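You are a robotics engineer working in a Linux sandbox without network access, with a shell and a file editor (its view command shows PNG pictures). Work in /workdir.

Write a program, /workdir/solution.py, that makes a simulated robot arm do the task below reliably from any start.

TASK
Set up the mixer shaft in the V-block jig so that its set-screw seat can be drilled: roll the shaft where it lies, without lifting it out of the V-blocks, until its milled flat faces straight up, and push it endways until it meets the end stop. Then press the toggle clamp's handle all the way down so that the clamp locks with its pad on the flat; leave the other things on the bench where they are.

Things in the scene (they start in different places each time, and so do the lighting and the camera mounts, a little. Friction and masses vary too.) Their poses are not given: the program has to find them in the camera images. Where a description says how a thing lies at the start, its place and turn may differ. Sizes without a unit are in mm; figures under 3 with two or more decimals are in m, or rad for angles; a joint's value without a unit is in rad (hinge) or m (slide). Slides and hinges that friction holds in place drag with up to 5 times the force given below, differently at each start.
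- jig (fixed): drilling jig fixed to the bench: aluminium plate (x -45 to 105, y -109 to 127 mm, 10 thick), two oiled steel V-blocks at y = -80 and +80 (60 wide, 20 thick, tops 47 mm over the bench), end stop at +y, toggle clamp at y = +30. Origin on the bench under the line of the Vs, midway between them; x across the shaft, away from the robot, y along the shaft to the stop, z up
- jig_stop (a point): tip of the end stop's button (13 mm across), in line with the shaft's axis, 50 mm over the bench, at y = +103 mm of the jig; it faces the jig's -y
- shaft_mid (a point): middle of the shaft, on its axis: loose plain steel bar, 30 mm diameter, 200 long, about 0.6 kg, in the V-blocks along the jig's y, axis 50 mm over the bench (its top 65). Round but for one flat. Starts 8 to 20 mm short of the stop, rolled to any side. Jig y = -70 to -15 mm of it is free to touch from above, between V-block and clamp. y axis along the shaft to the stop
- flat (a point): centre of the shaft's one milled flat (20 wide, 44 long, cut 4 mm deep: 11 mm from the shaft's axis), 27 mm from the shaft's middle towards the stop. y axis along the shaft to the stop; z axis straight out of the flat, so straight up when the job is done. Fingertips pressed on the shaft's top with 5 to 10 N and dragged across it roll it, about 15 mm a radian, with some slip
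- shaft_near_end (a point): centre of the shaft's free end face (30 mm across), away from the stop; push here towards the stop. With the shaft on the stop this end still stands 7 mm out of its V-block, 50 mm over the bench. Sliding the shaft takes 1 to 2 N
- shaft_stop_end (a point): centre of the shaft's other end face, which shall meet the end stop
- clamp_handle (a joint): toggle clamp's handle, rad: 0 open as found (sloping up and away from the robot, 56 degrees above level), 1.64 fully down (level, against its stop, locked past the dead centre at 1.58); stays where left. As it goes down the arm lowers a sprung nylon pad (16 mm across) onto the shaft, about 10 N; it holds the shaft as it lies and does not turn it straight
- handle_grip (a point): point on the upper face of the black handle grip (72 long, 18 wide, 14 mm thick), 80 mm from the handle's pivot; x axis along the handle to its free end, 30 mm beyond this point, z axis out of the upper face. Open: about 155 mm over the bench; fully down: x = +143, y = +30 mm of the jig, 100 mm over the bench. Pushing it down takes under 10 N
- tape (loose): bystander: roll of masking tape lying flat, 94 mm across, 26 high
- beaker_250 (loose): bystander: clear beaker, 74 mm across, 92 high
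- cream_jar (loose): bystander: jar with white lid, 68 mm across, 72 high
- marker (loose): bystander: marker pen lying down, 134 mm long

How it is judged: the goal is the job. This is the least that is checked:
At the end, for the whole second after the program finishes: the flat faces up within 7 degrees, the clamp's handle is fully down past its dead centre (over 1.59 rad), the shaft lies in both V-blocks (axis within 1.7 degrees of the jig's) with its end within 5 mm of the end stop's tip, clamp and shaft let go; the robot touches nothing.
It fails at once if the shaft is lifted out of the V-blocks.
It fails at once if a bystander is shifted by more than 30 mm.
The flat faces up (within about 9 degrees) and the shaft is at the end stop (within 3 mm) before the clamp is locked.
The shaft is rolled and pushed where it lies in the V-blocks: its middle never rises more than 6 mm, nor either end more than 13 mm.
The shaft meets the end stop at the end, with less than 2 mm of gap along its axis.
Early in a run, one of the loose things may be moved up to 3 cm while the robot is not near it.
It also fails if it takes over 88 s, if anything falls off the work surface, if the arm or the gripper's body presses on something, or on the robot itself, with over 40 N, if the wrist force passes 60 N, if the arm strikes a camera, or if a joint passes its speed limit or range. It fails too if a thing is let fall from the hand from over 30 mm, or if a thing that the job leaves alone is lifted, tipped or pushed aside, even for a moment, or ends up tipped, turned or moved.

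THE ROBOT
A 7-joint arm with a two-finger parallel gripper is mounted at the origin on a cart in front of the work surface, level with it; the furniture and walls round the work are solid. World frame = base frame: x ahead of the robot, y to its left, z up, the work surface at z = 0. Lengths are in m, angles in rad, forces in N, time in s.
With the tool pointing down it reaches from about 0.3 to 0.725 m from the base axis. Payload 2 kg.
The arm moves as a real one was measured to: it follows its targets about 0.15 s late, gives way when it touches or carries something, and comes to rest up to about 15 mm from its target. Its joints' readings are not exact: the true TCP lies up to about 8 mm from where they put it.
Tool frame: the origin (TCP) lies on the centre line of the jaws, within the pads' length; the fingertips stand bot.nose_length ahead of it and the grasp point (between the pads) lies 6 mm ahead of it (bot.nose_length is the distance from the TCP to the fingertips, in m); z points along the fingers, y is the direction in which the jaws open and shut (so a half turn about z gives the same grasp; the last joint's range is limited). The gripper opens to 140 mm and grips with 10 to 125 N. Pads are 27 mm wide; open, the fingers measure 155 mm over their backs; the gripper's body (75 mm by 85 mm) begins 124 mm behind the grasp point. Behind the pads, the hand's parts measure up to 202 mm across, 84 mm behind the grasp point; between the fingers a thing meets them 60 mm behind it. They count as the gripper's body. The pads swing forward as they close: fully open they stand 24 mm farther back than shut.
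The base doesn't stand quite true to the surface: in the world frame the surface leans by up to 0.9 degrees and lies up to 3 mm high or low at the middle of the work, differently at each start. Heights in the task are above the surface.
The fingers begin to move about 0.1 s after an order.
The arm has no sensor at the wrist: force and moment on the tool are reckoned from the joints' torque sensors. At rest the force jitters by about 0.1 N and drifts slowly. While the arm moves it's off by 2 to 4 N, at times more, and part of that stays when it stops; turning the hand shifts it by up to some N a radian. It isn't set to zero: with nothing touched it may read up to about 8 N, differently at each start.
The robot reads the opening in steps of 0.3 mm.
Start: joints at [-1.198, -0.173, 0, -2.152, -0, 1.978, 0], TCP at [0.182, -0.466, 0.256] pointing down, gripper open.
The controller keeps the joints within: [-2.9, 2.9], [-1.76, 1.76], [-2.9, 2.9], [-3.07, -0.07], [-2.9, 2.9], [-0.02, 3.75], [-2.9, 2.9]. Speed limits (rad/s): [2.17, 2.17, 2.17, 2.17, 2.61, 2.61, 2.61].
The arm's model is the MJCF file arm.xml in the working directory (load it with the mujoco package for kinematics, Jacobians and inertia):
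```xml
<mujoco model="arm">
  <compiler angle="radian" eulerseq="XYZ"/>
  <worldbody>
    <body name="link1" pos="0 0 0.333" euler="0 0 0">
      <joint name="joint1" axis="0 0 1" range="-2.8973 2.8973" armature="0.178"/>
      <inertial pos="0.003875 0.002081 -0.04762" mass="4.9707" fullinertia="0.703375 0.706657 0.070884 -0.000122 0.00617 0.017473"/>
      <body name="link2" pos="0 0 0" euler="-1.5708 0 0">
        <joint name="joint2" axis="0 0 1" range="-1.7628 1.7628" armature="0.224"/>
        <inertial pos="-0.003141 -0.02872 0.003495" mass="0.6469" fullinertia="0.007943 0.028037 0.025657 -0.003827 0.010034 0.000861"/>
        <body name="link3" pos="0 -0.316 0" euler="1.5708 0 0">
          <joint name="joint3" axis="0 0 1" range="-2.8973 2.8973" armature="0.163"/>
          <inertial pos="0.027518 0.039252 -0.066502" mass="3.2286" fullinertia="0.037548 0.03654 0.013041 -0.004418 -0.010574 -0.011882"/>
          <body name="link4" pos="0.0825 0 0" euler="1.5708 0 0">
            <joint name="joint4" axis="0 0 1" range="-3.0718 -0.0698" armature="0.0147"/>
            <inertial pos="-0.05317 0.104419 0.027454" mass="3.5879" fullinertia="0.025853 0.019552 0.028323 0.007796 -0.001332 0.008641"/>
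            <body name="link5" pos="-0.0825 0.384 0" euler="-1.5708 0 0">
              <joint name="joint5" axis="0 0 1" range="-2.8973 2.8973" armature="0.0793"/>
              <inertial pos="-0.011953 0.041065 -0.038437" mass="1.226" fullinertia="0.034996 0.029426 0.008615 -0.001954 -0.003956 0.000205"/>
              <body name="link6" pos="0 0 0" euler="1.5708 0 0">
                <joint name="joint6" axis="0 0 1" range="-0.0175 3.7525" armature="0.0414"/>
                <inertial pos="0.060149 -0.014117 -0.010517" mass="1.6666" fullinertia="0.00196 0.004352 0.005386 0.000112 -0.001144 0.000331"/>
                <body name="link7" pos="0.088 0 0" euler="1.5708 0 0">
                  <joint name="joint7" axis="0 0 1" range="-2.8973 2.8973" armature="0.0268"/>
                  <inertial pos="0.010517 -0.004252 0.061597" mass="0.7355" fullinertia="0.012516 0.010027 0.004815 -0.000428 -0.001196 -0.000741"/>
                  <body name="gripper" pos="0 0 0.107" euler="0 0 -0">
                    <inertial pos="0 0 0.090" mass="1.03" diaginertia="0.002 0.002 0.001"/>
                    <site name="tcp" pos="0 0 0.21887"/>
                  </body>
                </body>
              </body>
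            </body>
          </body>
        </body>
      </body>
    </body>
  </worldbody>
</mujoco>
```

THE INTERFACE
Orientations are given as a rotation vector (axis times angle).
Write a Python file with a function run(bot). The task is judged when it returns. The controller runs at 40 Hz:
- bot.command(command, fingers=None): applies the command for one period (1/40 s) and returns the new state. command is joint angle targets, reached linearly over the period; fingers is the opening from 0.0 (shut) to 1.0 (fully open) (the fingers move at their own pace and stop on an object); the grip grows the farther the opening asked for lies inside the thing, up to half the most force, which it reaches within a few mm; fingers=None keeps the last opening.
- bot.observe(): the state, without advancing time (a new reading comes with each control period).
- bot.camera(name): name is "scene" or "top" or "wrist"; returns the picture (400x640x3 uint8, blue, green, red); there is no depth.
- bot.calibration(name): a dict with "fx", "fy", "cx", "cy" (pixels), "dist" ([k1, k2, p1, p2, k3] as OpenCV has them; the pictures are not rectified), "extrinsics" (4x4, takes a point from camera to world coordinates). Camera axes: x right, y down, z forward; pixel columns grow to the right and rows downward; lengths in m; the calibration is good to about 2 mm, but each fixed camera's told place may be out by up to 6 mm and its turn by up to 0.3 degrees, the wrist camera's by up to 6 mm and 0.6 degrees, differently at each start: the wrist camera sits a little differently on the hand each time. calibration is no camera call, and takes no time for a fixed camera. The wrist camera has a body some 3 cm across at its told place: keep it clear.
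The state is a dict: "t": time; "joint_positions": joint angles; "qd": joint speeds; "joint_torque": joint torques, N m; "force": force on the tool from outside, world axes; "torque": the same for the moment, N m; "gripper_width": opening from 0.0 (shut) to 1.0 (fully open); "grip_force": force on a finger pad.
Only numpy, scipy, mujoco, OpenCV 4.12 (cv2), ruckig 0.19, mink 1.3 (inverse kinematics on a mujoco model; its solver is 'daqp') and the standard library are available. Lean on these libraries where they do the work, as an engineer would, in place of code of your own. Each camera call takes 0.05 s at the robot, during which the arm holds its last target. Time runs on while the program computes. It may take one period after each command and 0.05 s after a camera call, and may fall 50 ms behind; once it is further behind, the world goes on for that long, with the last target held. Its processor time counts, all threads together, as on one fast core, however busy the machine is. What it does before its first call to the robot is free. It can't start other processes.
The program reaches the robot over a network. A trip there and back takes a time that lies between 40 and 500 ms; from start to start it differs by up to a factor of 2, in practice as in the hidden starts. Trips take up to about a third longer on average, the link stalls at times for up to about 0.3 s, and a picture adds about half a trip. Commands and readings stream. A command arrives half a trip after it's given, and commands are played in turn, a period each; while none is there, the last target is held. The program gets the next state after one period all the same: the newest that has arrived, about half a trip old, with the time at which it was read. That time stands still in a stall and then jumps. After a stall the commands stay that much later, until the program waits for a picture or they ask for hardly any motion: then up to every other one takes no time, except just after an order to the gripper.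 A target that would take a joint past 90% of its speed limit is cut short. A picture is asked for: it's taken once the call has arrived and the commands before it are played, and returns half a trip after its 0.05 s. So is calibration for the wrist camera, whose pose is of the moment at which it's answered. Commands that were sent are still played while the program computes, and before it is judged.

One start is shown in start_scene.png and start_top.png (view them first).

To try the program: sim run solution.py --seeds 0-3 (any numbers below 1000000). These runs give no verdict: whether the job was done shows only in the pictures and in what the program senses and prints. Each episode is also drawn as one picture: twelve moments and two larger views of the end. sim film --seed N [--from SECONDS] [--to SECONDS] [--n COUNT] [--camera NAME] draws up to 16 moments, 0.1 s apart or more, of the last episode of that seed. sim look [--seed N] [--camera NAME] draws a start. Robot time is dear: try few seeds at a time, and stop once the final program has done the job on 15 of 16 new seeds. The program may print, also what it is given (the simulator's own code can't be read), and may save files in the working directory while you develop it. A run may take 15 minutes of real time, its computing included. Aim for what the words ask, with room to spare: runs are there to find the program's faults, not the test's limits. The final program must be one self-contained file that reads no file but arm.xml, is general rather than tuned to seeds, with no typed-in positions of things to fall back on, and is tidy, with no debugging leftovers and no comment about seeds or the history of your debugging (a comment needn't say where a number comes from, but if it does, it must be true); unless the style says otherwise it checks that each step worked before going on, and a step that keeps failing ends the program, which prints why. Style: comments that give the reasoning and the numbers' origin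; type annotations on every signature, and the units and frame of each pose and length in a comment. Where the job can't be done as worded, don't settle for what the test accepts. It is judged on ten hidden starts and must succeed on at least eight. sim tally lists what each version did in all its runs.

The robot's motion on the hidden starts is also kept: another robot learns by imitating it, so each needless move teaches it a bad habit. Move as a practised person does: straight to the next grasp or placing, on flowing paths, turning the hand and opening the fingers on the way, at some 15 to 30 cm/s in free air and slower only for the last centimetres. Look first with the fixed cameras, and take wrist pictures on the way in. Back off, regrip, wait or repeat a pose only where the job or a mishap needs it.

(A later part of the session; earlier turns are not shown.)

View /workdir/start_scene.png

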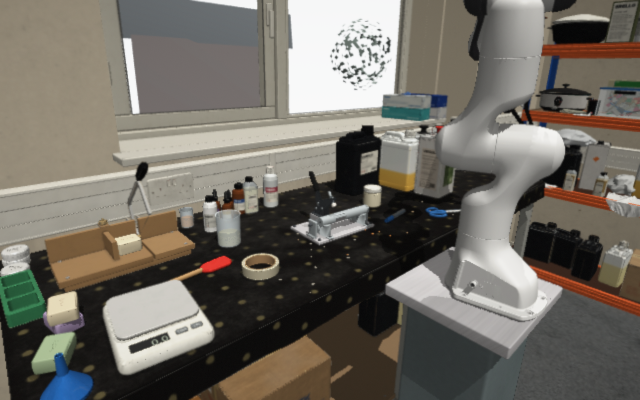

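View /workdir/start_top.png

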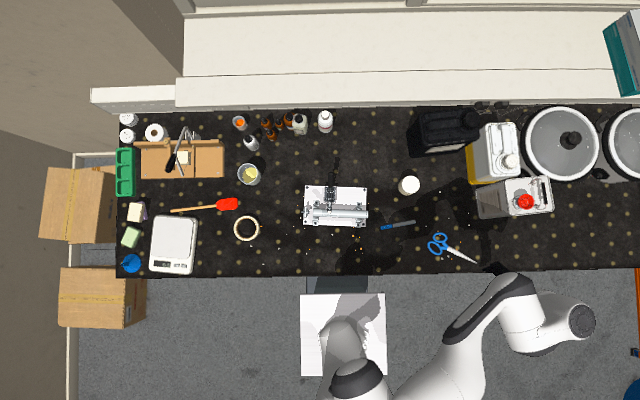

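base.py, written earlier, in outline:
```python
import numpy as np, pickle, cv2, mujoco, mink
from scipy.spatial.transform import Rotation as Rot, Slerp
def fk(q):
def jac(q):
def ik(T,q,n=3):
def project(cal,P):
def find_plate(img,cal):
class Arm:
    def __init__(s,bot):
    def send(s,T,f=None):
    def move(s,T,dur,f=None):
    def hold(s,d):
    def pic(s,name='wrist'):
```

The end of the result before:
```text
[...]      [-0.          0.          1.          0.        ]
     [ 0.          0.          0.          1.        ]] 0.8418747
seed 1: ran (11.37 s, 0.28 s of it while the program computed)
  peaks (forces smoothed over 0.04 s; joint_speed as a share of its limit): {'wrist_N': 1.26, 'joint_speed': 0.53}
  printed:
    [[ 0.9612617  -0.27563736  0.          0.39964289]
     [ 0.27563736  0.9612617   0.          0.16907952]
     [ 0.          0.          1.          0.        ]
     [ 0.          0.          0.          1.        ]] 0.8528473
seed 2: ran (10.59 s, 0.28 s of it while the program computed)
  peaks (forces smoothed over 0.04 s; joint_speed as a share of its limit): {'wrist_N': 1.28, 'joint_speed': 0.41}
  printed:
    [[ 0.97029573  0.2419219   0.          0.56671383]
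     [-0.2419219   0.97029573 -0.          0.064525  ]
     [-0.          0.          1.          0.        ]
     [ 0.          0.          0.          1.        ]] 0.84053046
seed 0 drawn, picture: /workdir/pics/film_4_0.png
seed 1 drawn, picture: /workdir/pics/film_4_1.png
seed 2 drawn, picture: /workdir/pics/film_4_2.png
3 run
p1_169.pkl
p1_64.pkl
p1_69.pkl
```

```bash
cd /workdir; cat > v1.py <<'E'
from base import *
import glob
np.set_printoptions(precision=4,suppress=True,linewidth=150)
rows=[]
for f in ['d/p1_69.pkl','d/p1_169.pkl','d/p1_64.pkl']:
    J,pics,log=pickle.load(open(f,'rb'))
    rows.append(cv2.hconcat([p[1] for p in pics[3:6]]))
    for n,im,c,st,k in pics:
        if n=='wrist':
            T=fk(st['joint_positions']); X=np.linalg.inv(T)@c['extrinsics']
            print(st['t'],X[:3,3],Rot.from_matrix(X[:3,:3]).as_rotvec(), (T[:3,3]-fk(log[k-1][0])[:3,3]) if k else '', st['force'],st['gripper_width'])
cv2.imwrite('z.png',cv2.vconcat(rows))
E
python v1.py
```

View /workdir/z.png

View /workdir/pics/film_4_0.png

```text
1.5667 [-0.0731 -0.0105 -0.1983] [-0.1712  0.1703 -1.5635]  [ 2.1196  2.2339 -3.7776] 1.0010785714285713
5.725 [-0.0731 -0.0105 -0.1983] [-0.1712  0.1703 -1.5635] [-0.0018 -0.0009 -0.0015] [-7.2984  0.157  -4.6059] 0.0
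7.8917 [-0.0731 -0.0105 -0.1983] [-0.1712  0.1703 -1.5635] [-0.0045  0.0003 -0.0013] [-6.7079  1.6747 -3.8368] 0.0
9.6417 [-0.0731 -0.0105 -0.1983] [-0.1712  0.1703 -1.5635] [-0.0052  0.0004 -0.0017] [-6.4263  0.7547 -3.4508] 0.0
1.45 [-0.0731 -0.0105 -0.1983] [-0.1712  0.1703 -1.5634]  [-0.0841 -3.3778 -1.0653] 1.0010785714285713
5.5333 [-0.0731 -0.0105 -0.1983] [-0.1712  0.1703 -1.5634] [-0.0051 -0.0027 -0.0012] [ 0.4985  3.6315 -1.0373] 0.0
7.6083 [-0.0731 -0.0105 -0.1983] [-0.1712  0.1703 -1.5635] [-0.0047 -0.0005 -0.0009] [2.1852 5.1788 0.0022] 0.0
9.2583 [-0.0731 -0.0105 -0.1983] [-0.1712  0.1703 -1.5634] [-0.0054 -0.0007 -0.0012] [0.5421 4.7699 0.4022] 0.0
1.2 [-0.0731 -0.0105 -0.1983] [-0.1712  0.1702 -1.5635]  [-0.2991 -0.3    -3.6418] 1.0010785714285713
5.1417 [-0.0731 -0.0105 -0.1983] [-0.1712  0.1703 -1.5635] [ 0.0005 -0.0002 -0.0017] [ 1.0013  0.996  -1.5347] 0.0
7.1 [-0.0731 -0.0105 -0.1983] [-0.1712  0.1703 -1.5634] [-0.0045  0.0007 -0.0013] [-0.122  -0.1744 -3.6651] 0.0
8.6333 [-0.0731 -0.0105 -0.1983] [-0.1712  0.1703 -1.5634] [-0.0052  0.0008 -0.0017] [-0.5745  0.356  -3.056 ] 0.0
```

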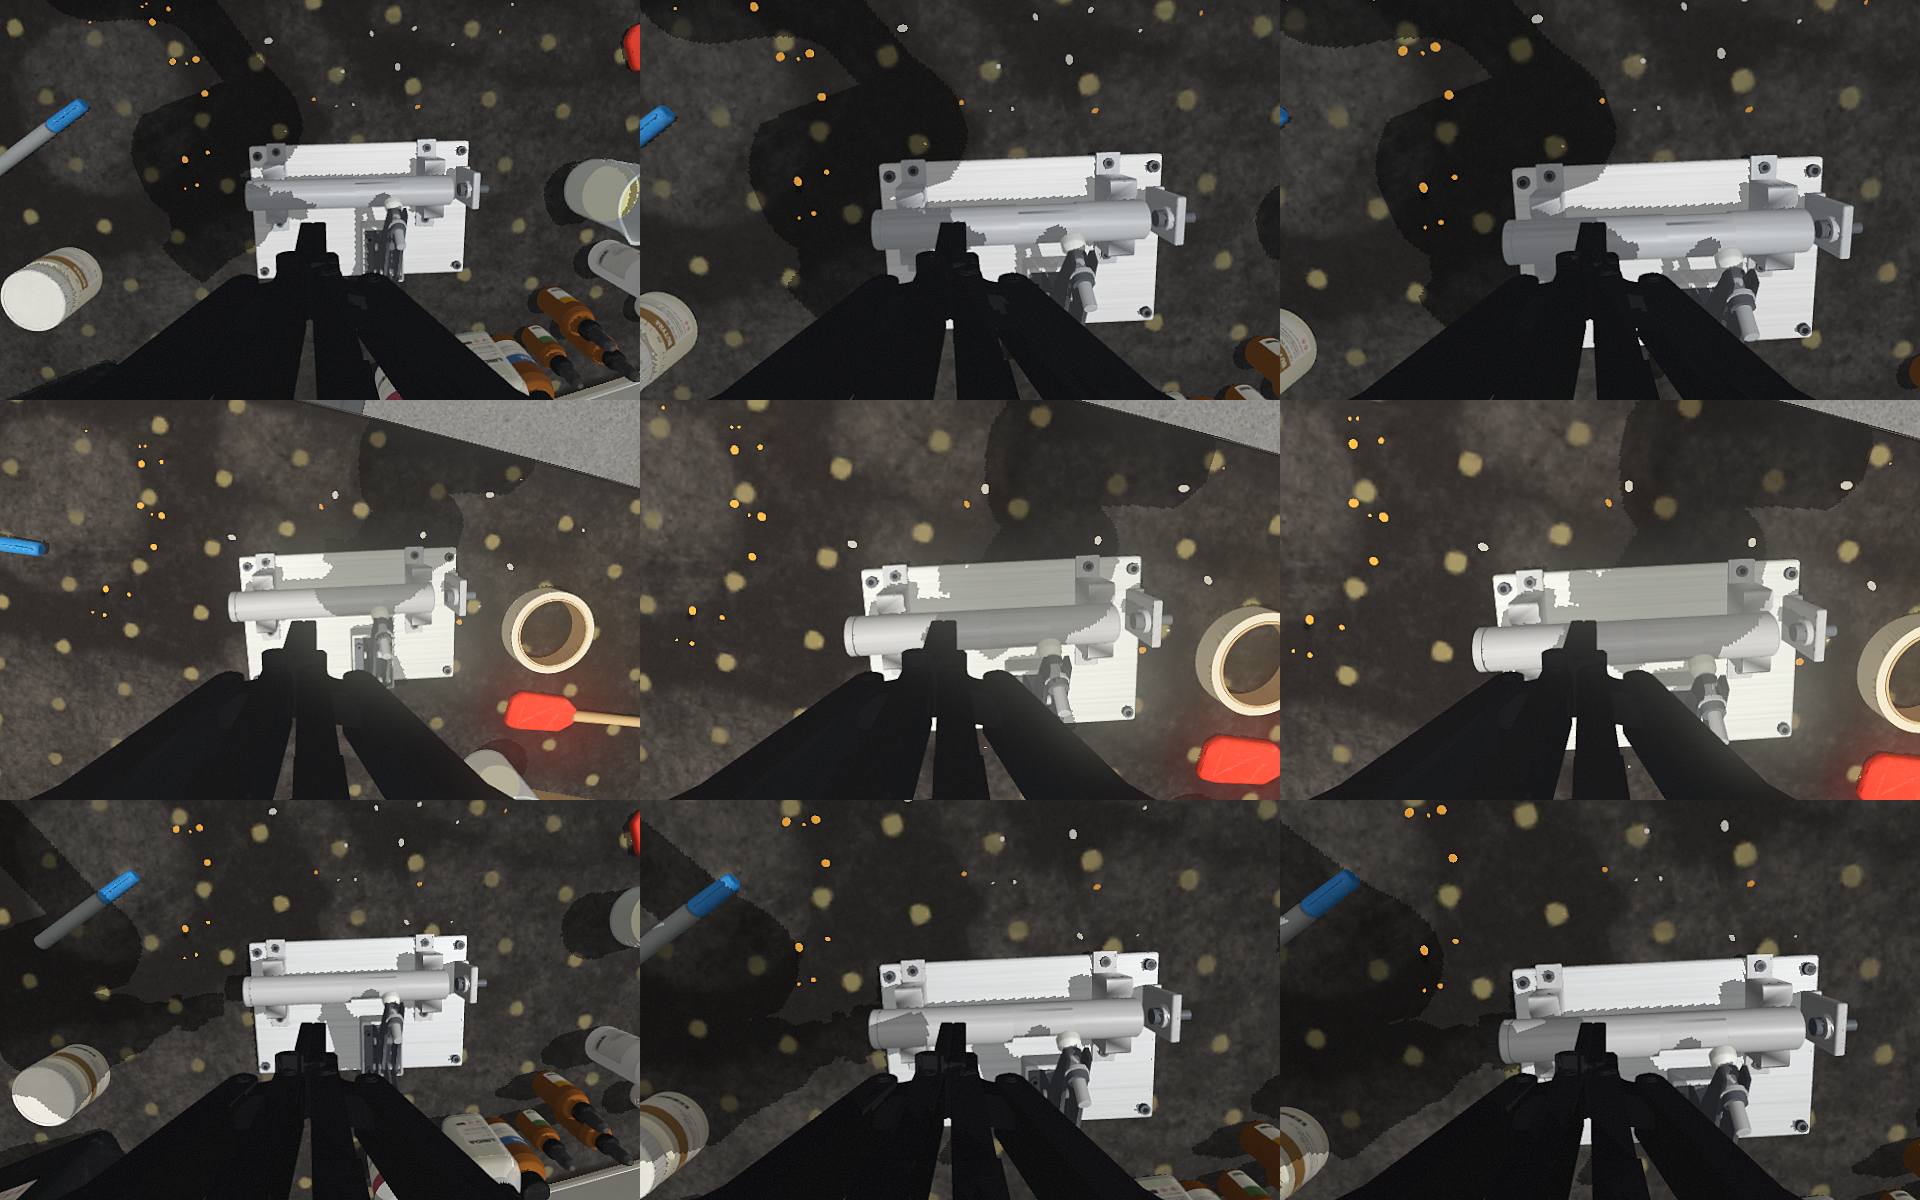

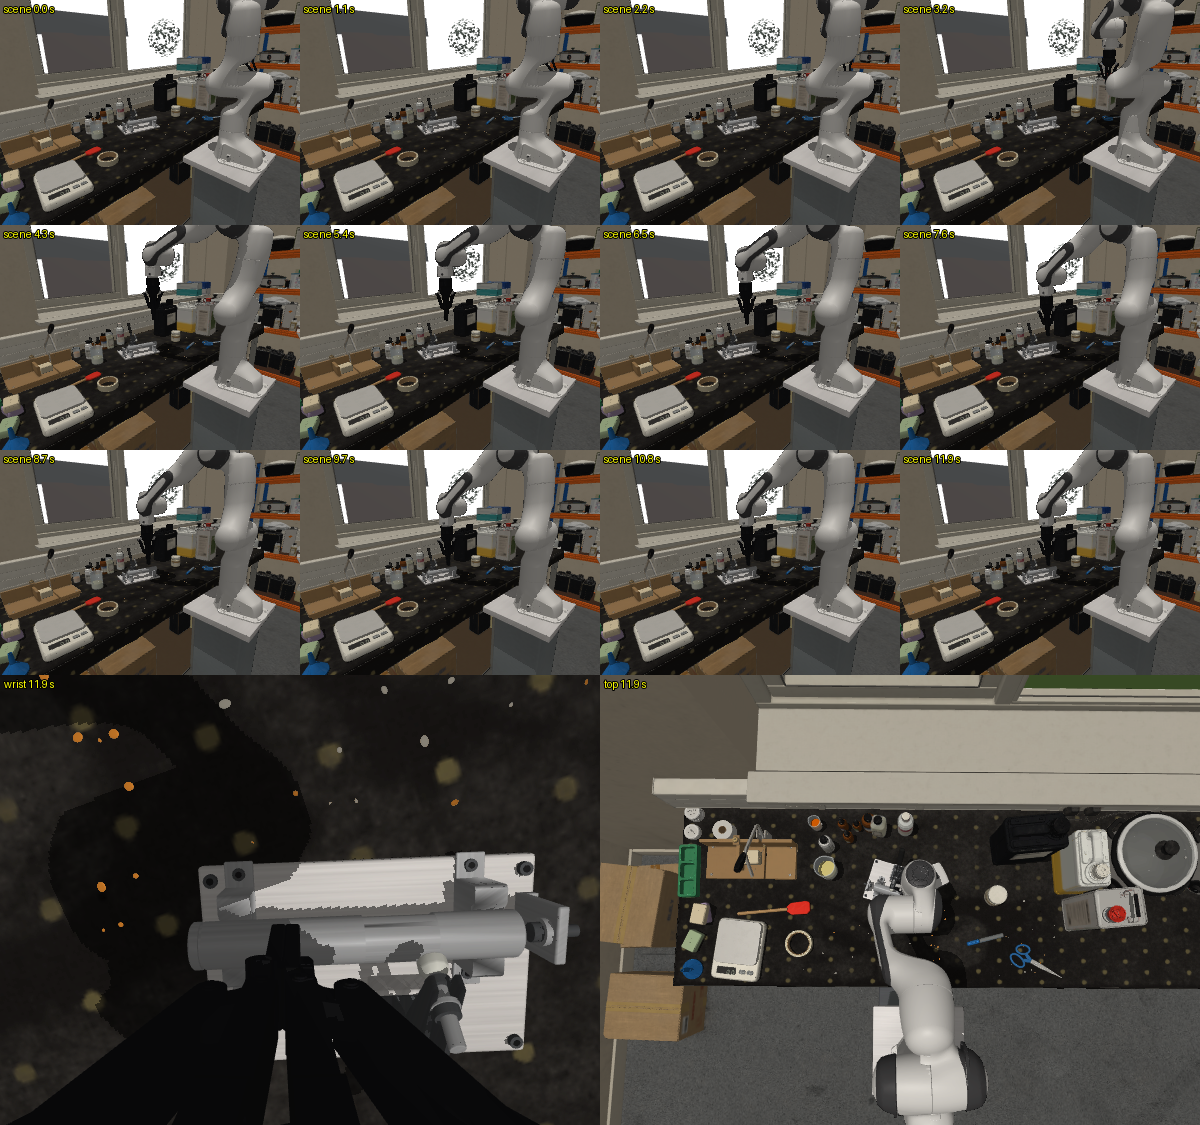

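```bash
cd /workdir; cat > v2.py <<'E'
from base import *
rows=[]
for f in ['d/p1_69.pkl','d/p1_169.pkl','d/p1_64.pkl']:
    J,pics,log=pickle.load(open(f,'rb'))
    im=pics[5][1][180:290,180:600]
    im=np.clip((im.astype(float)-70)*1.6,0,255).astype(np.uint8)
    rows.append(cv2.resize(im,None,fx=4,fy=4,interpolation=cv2.INTER_CUBIC))
cv2.imwrite('z.png',cv2.vconcat(rows))
E
python v2.py
```

View /workdir/z.png

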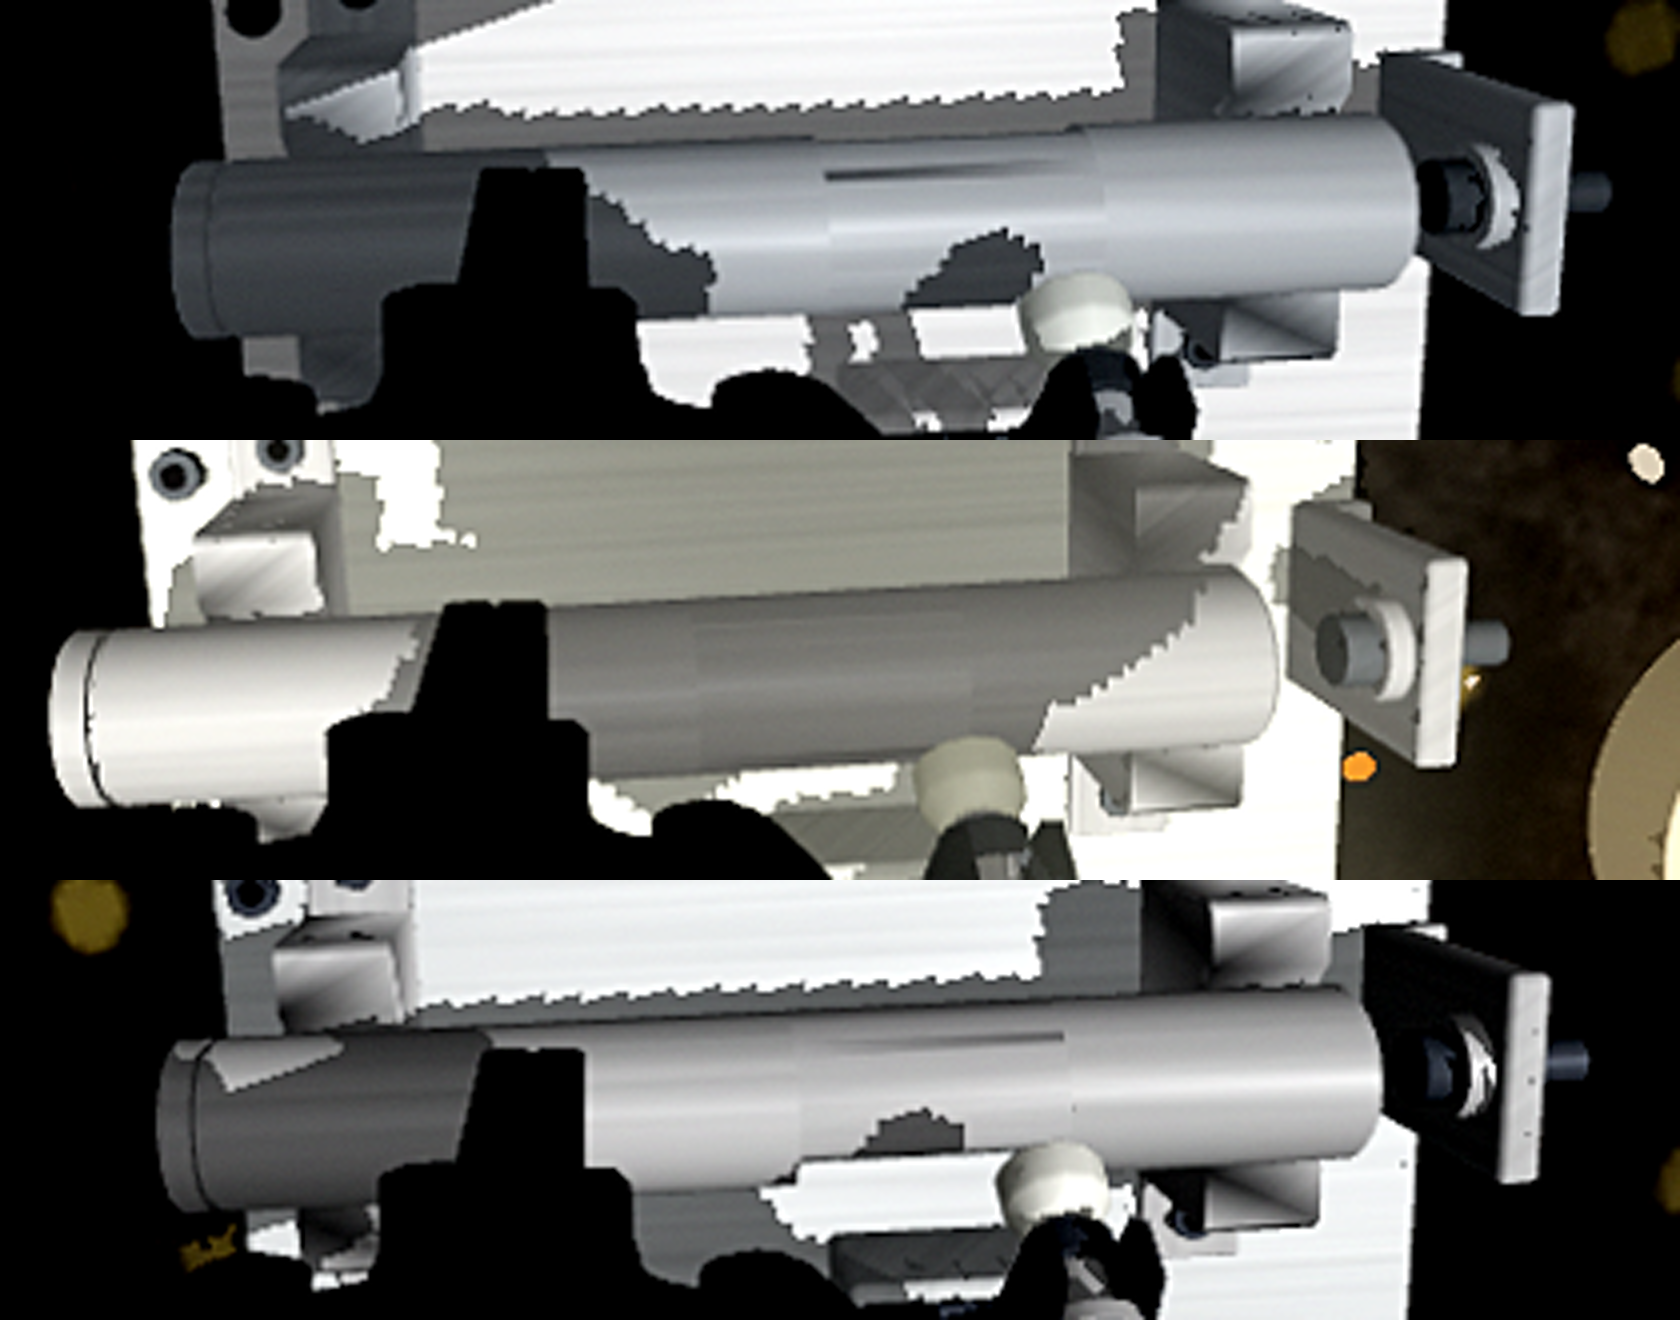

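```bash
cd /workdir; cat > plot.py <<'E'
import numpy as np, cv2
COL=[(0,0,220),(0,150,0),(220,0,0),(0,160,200),(200,0,200),(160,160,0),(0,0,0),(128,128,128)]
def panel(t,Y,title,W=1500,H=230):
    Y=np.array(Y); Y=Y.reshape(len(t),-1); t=np.array(t); im=np.full((H,W,3),255,np.uint8)
    lo,hi=np.nanmin(Y),np.nanmax(Y); hi+=1e-9
    fy=lambda y:H-15-(y-lo)/(hi-lo)*(H-30); fx=lambda x:60+(x-t[0])/(t[-1]-t[0])*(W-70)
    st=10**np.floor(np.log10((hi-lo)/2)); st*= 1 if (hi-lo)/st<8 else 2
    for y in np.arange(np.ceil(lo/st)*st,hi,st):
        cv2.line(im,(60,int(fy(y))),(W,int(fy(y))),(220,)*3); cv2.putText(im,'%.3g'%round(y,6),(2,int(fy(y))+4),0,.4,(0,0,0))
    for x in np.arange(np.ceil(t[0]),t[-1],1):
        cv2.line(im,(int(fx(x)),0),(int(fx(x)),H),(220,)*3); cv2.putText(im,'%d'%x,(int(fx(x)),H-2),0,.35,(0,0,0))
    for i in range(Y.shape[1]): cv2.polylines(im,[np.c_[fx(t),fy(Y[:,i])].astype(np.int32)],False,COL[i%8],1,cv2.LINE_AA)
    cv2.putText(im,title,(70,12),0,.5,(0,0,0)); return im
E
cat > v3.py <<'E'
from base import *; from plot import panel
J,pics,log=pickle.load(open('d/p1_169.pkl','rb'))
t=np.array([s['t'] for q,s in log]); qc=np.array([q for q,s in log]); q=np.array([s['joint_positions'] for q,s in log])
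P=np.array([fk(x)[:3,3] for x in q]); Pc=np.array([fk(x)[:3,3] for x in qc])
cv2.imwrite('z.png',cv2.vconcat([panel(t,np.c_[P,Pc],'pos'),panel(t,np.clip(qc-q,-.04,.04),'qerr'),panel(t,np.clip(Pc-P,-.02,.02),'perr'),panel(t,[s['force'] for q,s in log],'F')]))
print(np.diff(t).round(3)[:150])
E
python v3.py
```

View /workdir/z.png

```text
[0.025 0.017 0.033 0.025 0.025 0.025 0.025 0.025 0.025 0.025 0.025 0.025
 0.017 0.025 0.033 0.025 0.008 0.042 0.017 0.033 0.025 0.025 0.017 0.033
 0.025 0.025 0.025 0.025 0.025 0.025 0.025 0.025 0.017 0.033 0.025 0.025
 0.025 0.025 0.025 0.025 0.025 0.025 0.025 0.017 0.017 0.042 0.025 0.025
 0.025 0.025 0.017 0.025 0.025 0.033 0.017 0.025 0.033 0.025 0.025 0.017
 0.033 0.025 0.025 0.025 0.017 0.033 0.017 0.033 0.025 0.025 0.025 0.025
 0.025 0.025 0.017 0.017 0.033 0.017 0.042 0.025 0.025 0.025 0.025 0.025
 0.017 0.025 0.033 0.017 0.033 0.025 0.025 0.017 0.033 0.017 0.033 0.017
 0.033 0.025 0.025 0.025 0.025 0.017 0.017 0.042 0.025 0.017 0.033 0.017
 0.033 0.025 0.017 0.033 0.025 0.025 0.025 0.017 0.017 0.042 0.025 0.025
 0.025 0.017 0.033 0.017 0.033 0.025 0.025 0.025 0.017 0.033 0.025 0.017
 0.017 0.042 0.025 0.025 0.025 0.025 0.017 0.617 0.025 0.025 0.025 0.025
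 0.017 0.033 0.025 0.017 0.025 0.033]
```

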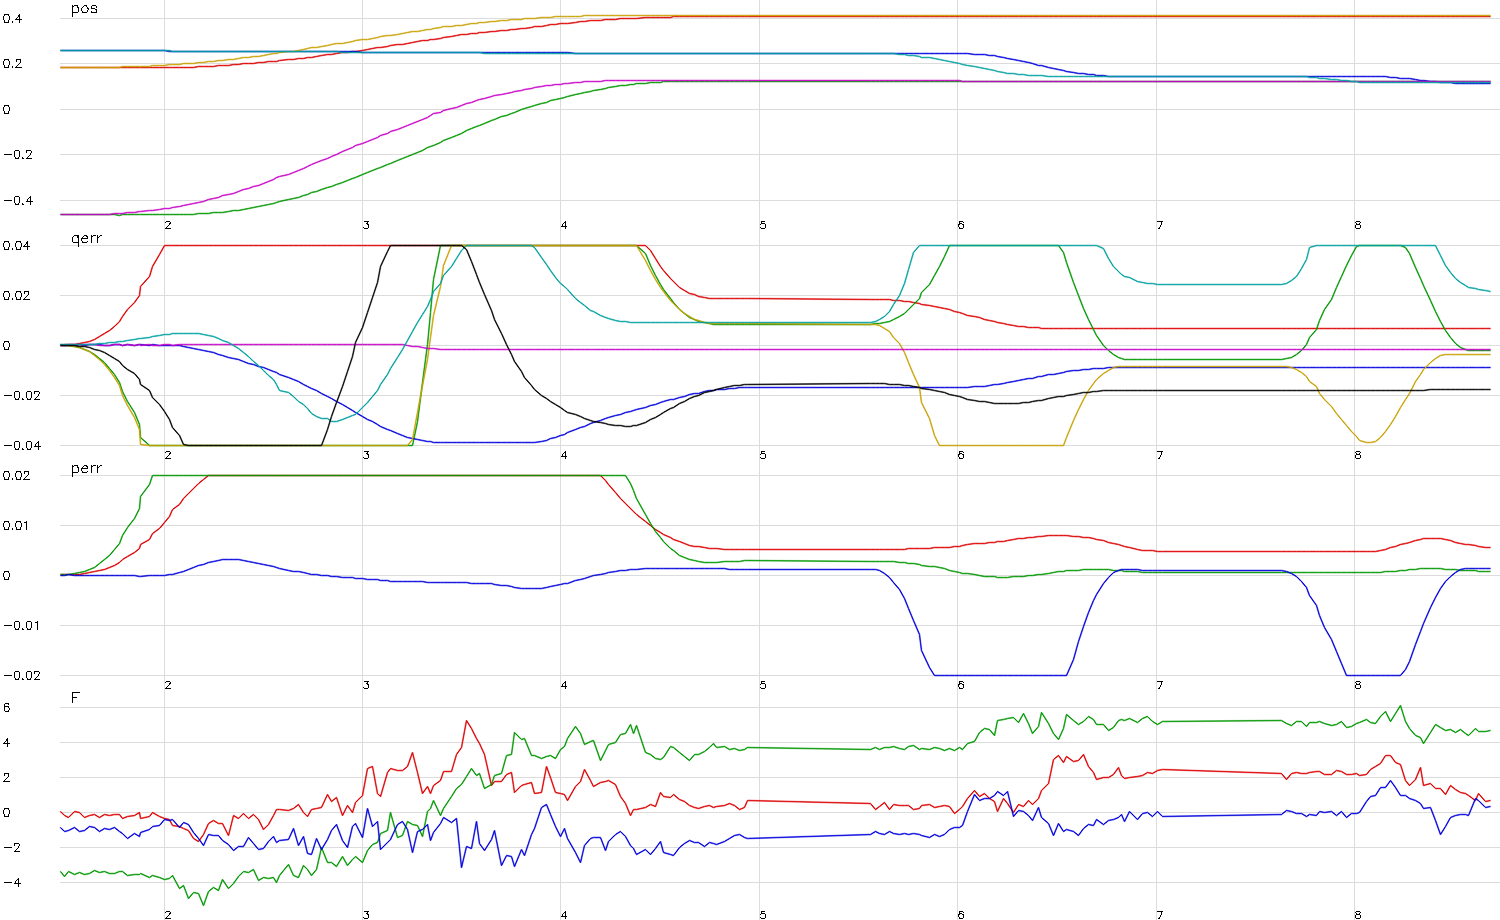

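```bash
cd /workdir; cat > vis0.py <<'E'
from scipy.optimize import least_squares
from scipy.ndimage import map_coordinates
def delta(p):
    T=np.eye(4); T[:3,:3]=Rot.from_rotvec(p[3:6]).as_matrix(); T[:3,3]=p[:3]; return T
def app(T,P): return P@T[:3,:3].T+T[:3,3]
def samp(g,uv): return map_coordinates(g,[uv[...,1],uv[...,0]],order=1,mode='nearest')
def plate_pts():
    P=[];N=[]
    for y in np.arange(-.104,.123,.005):
        P+=[[-.045,y,.005],[.105,y,.01]]; N+=[[-1,0,0],[1,0,0]]
    for x in np.arange(-.04,.101,.004):
        if abs(x)>.028: P+=[[x,-.109,.01],[x,.127,.01]]; N+=[[0,-1,0],[0,1,0]]
    return np.array(P),np.array(N,float)
def fit_plate(img,cal,J0):
    g=cv2.GaussianBlur(img.min(2).astype(np.float32),(0,0),.7); P,N=plate_pts(); p=np.zeros(6)
    for reach in (28,8,3):
        J=J0@delta(p); uv=project(cal,app(J,P)); n=project(cal,app(J,P+.001*N))-uv; n/=np.linalg.norm(n,axis=1,keepdims=True)
        s=np.arange(-reach-2,reach+2.01,.5); pr=samp(g,uv[:,None]+s[None,:,None]*n[:,None]); lp=np.log(pr+20)
        d=(lp[:,:-6]-lp[:,6:])*(pr[:,6:]>22); k=d.argmax(1); ok=d.max(1)>.35
        i=np.arange(len(k))[:,None]; w=np.clip(-np.diff(pr[i,k[:,None]+np.arange(7)],axis=1),0,None)+1e-6
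        off=s[k]+(w*(np.arange(6)+.5)*.5).sum(1)/w.sum(1); tgt=uv+off[:,None]*n
        def res(p): return np.r_[((project(cal,app(J0@delta(p),P[ok]))-tgt[ok])*n[ok]).sum(1),p[3:5]/.005,p[2]/.01]
        r=least_squares(res,p,loss='cauchy',f_scale=max(.5,reach/8),x_scale=[.001]*3+[.01]*3); p=r.x
    return J0@delta(p),p,(abs(r.fun)<1).sum(),tgt[ok]
E
cat > v4.py <<'E'
from base import *
exec(open('vis0.py').read())
np.set_printoptions(precision=4,suppress=True,linewidth=150)
rows=[]
for f in ['d/p1_69.pkl','d/p1_169.pkl','d/p1_64.pkl']:
    J,pics,log=pickle.load(open(f,'rb')); r=[]
    for n,im,c,st,k in pics[3:6]:
        J1,p,ni,t=fit_plate(im,c,J); print(p,ni); im=im.copy()
        for u in t: cv2.circle(im,tuple(np.round(u).astype(int)),1,(0,0,255))
        T=fk(st['joint_positions'])
        P=np.r_[app(T,np.array([[-.0135,y,.025] for y in(-.007,.007)])),app(J1,np.array([[0,.103,.05],[0,.127,.01],[-.045,.127,.01]]+[[s*.0143,y,.05+s*.0045] for s in(-1,1) for y in np.arange(-.1,.1,.02)]))]
        for u in project(c,P): cv2.circle(im,tuple(np.round(u).astype(int)),1,(0,255,0))
        r.append(im[100:,180:])
    rows.append(cv2.hconcat(r))
cv2.imwrite('z.png',cv2.resize(cv2.vconcat(rows),None,fx=1.4,fy=1.4))
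E
python v4.py
```

View /workdir/z.png

```text
[ 0.0055 -0.0089  0.0047 -0.0007 -0.0019  0.0263] 106
[ 0.0036 -0.004   0.0041 -0.0011 -0.0065  0.0315] 87
[ 0.0029 -0.0022  0.0049 -0.0139 -0.0088  0.0309] 80
[ 0.0078 -0.0221  0.0008 -0.0013  0.0015  0.0294] 98
[ 0.007  -0.0167  0.0018 -0.019   0.0019  0.032 ] 86
[ 0.0068 -0.0152  0.0018 -0.0163  0.0006  0.0334] 82
[ 0.0056 -0.0069 -0.0006 -0.0007 -0.0103  0.028 ] 107
[ 0.0041 -0.0034 -0.0008  0.0005 -0.0087  0.0324] 85
[ 0.0036 -0.0023 -0.0003  0.0004 -0.0072  0.0336] 82
```

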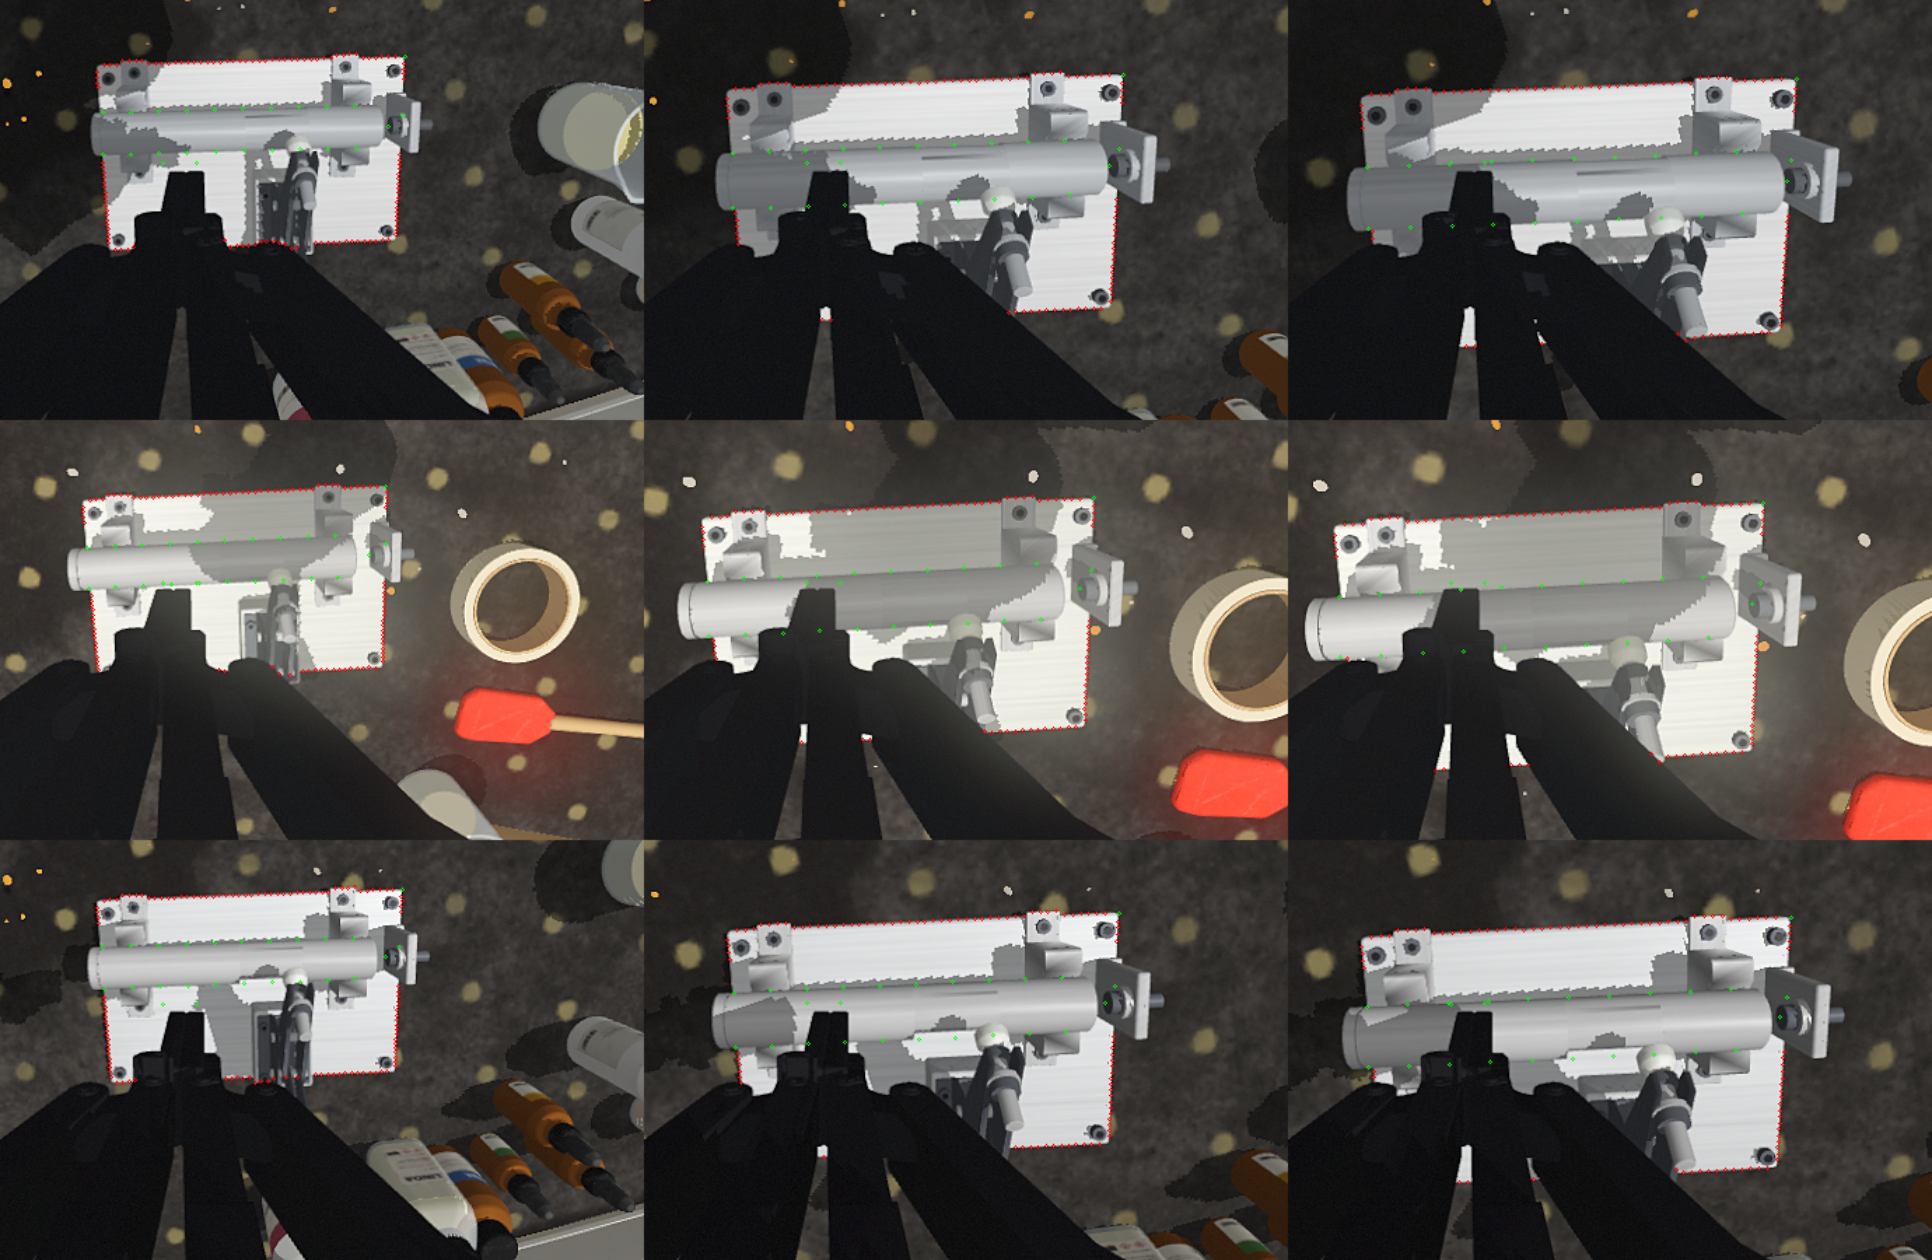

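```bash
cd /workdir; cat > v5.py <<'E'
from base import *
exec(open('vis0.py').read())
np.set_printoptions(precision=4,suppress=True,linewidth=150)
rows=[]
for f in ['d/p1_69.pkl','d/p1_169.pkl','d/p1_64.pkl']:
    J,pics,log=pickle.load(open(f,'rb')); r=[]
    print('top',fit_plate(pics[0][1],pics[0][2],J)[1:3],'scene',fit_plate(pics[1][1],pics[1][2],J)[1:3])
    print({k:v for k,v in pics[3][2].items() if k!='extrinsics'})
    for n,im,c,st,k in pics[3:6]:
        T=fk(st['joint_positions']); A=np.linalg.inv(J)@T
        print(A[:3,3],Rot.from_matrix(A[:3,:3]@DOWN).as_rotvec(),project(c,app(T,np.array([[-.0135,y,.025] for y in(-.007,.007)]))).ravel())
    im=pics[3][1][200:400,160:480]; rows.append(cv2.resize(np.clip(im*3.,0,255).astype(np.uint8),None,fx=3,fy=3,interpolation=cv2.INTER_CUBIC))
rows.append(cv2.resize(np.clip(pics[2][1][200:400]*3.,0,255).astype(np.uint8),(960,300))); rows[-1]=cv2.vconcat([rows[-1]]*2)
cv2.imwrite('z.png',cv2.vconcat([cv2.hconcat(rows[:2]),cv2.hconcat(rows[2:])]))
E
python v5.py
```

View /workdir/z.png

```text
top (array([-0.0003, -0.001 ,  0.0049,  0.0001,  0.    , -0.0167]), np.int64(137)) scene (array([-0.1183,  0.0363,  0.0553, -0.0799,  0.    , -0.0367]), np.int64(75))
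{'fx': 397.695067837108, 'fy': 397.695067837108, 'cx': 325.971839964252, 'cy': 199.20651737752937, 'dist': array([-0.0339,  0.    ,  0.    ,  0.    ,  0.    ])}
[-0.0015 -0.0463  0.2435] [ 0.0009 -0.0068 -0.0011] [320.2535 216.4701 296.1477 216.4782]
[-0.0044 -0.051   0.1437] [-0.0065  0.0207 -0.008 ] [320.2495 216.4841 296.1432 216.4925]
[-0.0051 -0.0511  0.1133] [-0.0057  0.0194 -0.008 ] [320.2379 216.473  296.1328 216.4817]
top (array([ 0.    , -0.0001,  0.0018,  0.0001,  0.    , -0.0111]), np.int64(136)) scene (array([-0.0053,  0.0119,  0.0013, -0.0003,  0.0013, -0.0267]), np.int64(99))
{'fx': 397.695067837108, 'fy': 397.695067837108, 'cx': 325.971839964252, 'cy': 199.20651737752937, 'dist': array([-0.0339,  0.    ,  0.    ,  0.    ,  0.    ])}
[-0.0057 -0.0462  0.2438] [-0.005   0.009  -0.0187] [320.247  216.4901 296.1397 216.4991]
[-0.0046 -0.0492  0.1441] [-0.0012  0.0215 -0.0171] [320.2646 216.4895 296.1577 216.4978]
[-0.0053 -0.0491  0.1138] [-0.0008  0.0195 -0.017 ] [320.2683 216.4825 296.1617 216.4919]
top (array([ 0.0006,  0.0003,  0.0018,  0.0001, -0.    , -0.0042]), np.int64(134)) scene (array([-0.1545,  0.0614,  0.0658,  0.0001,  0.0003, -0.0222]), np.int64(97))
{'fx': 397.695067837108, 'fy': 397.695067837108, 'cx': 325.971839964252, 'cy': 199.20651737752937, 'dist': array([-0.0339,  0.    ,  0.    ,  0.    ,  0.    ])}
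[ 0.0005 -0.0451  0.2433] [ 0.0043 -0.0152 -0.0086] [320.2879 216.5118 296.18   216.5204]
[-0.0045 -0.0504  0.1437] [-0.0049  0.0209 -0.0157] [320.2834 216.4885 296.1755 216.4977]
[-0.0052 -0.0505  0.1133] [-0.0041  0.0196 -0.0157] [320.3017 216.4912 296.1945 216.5004]
```

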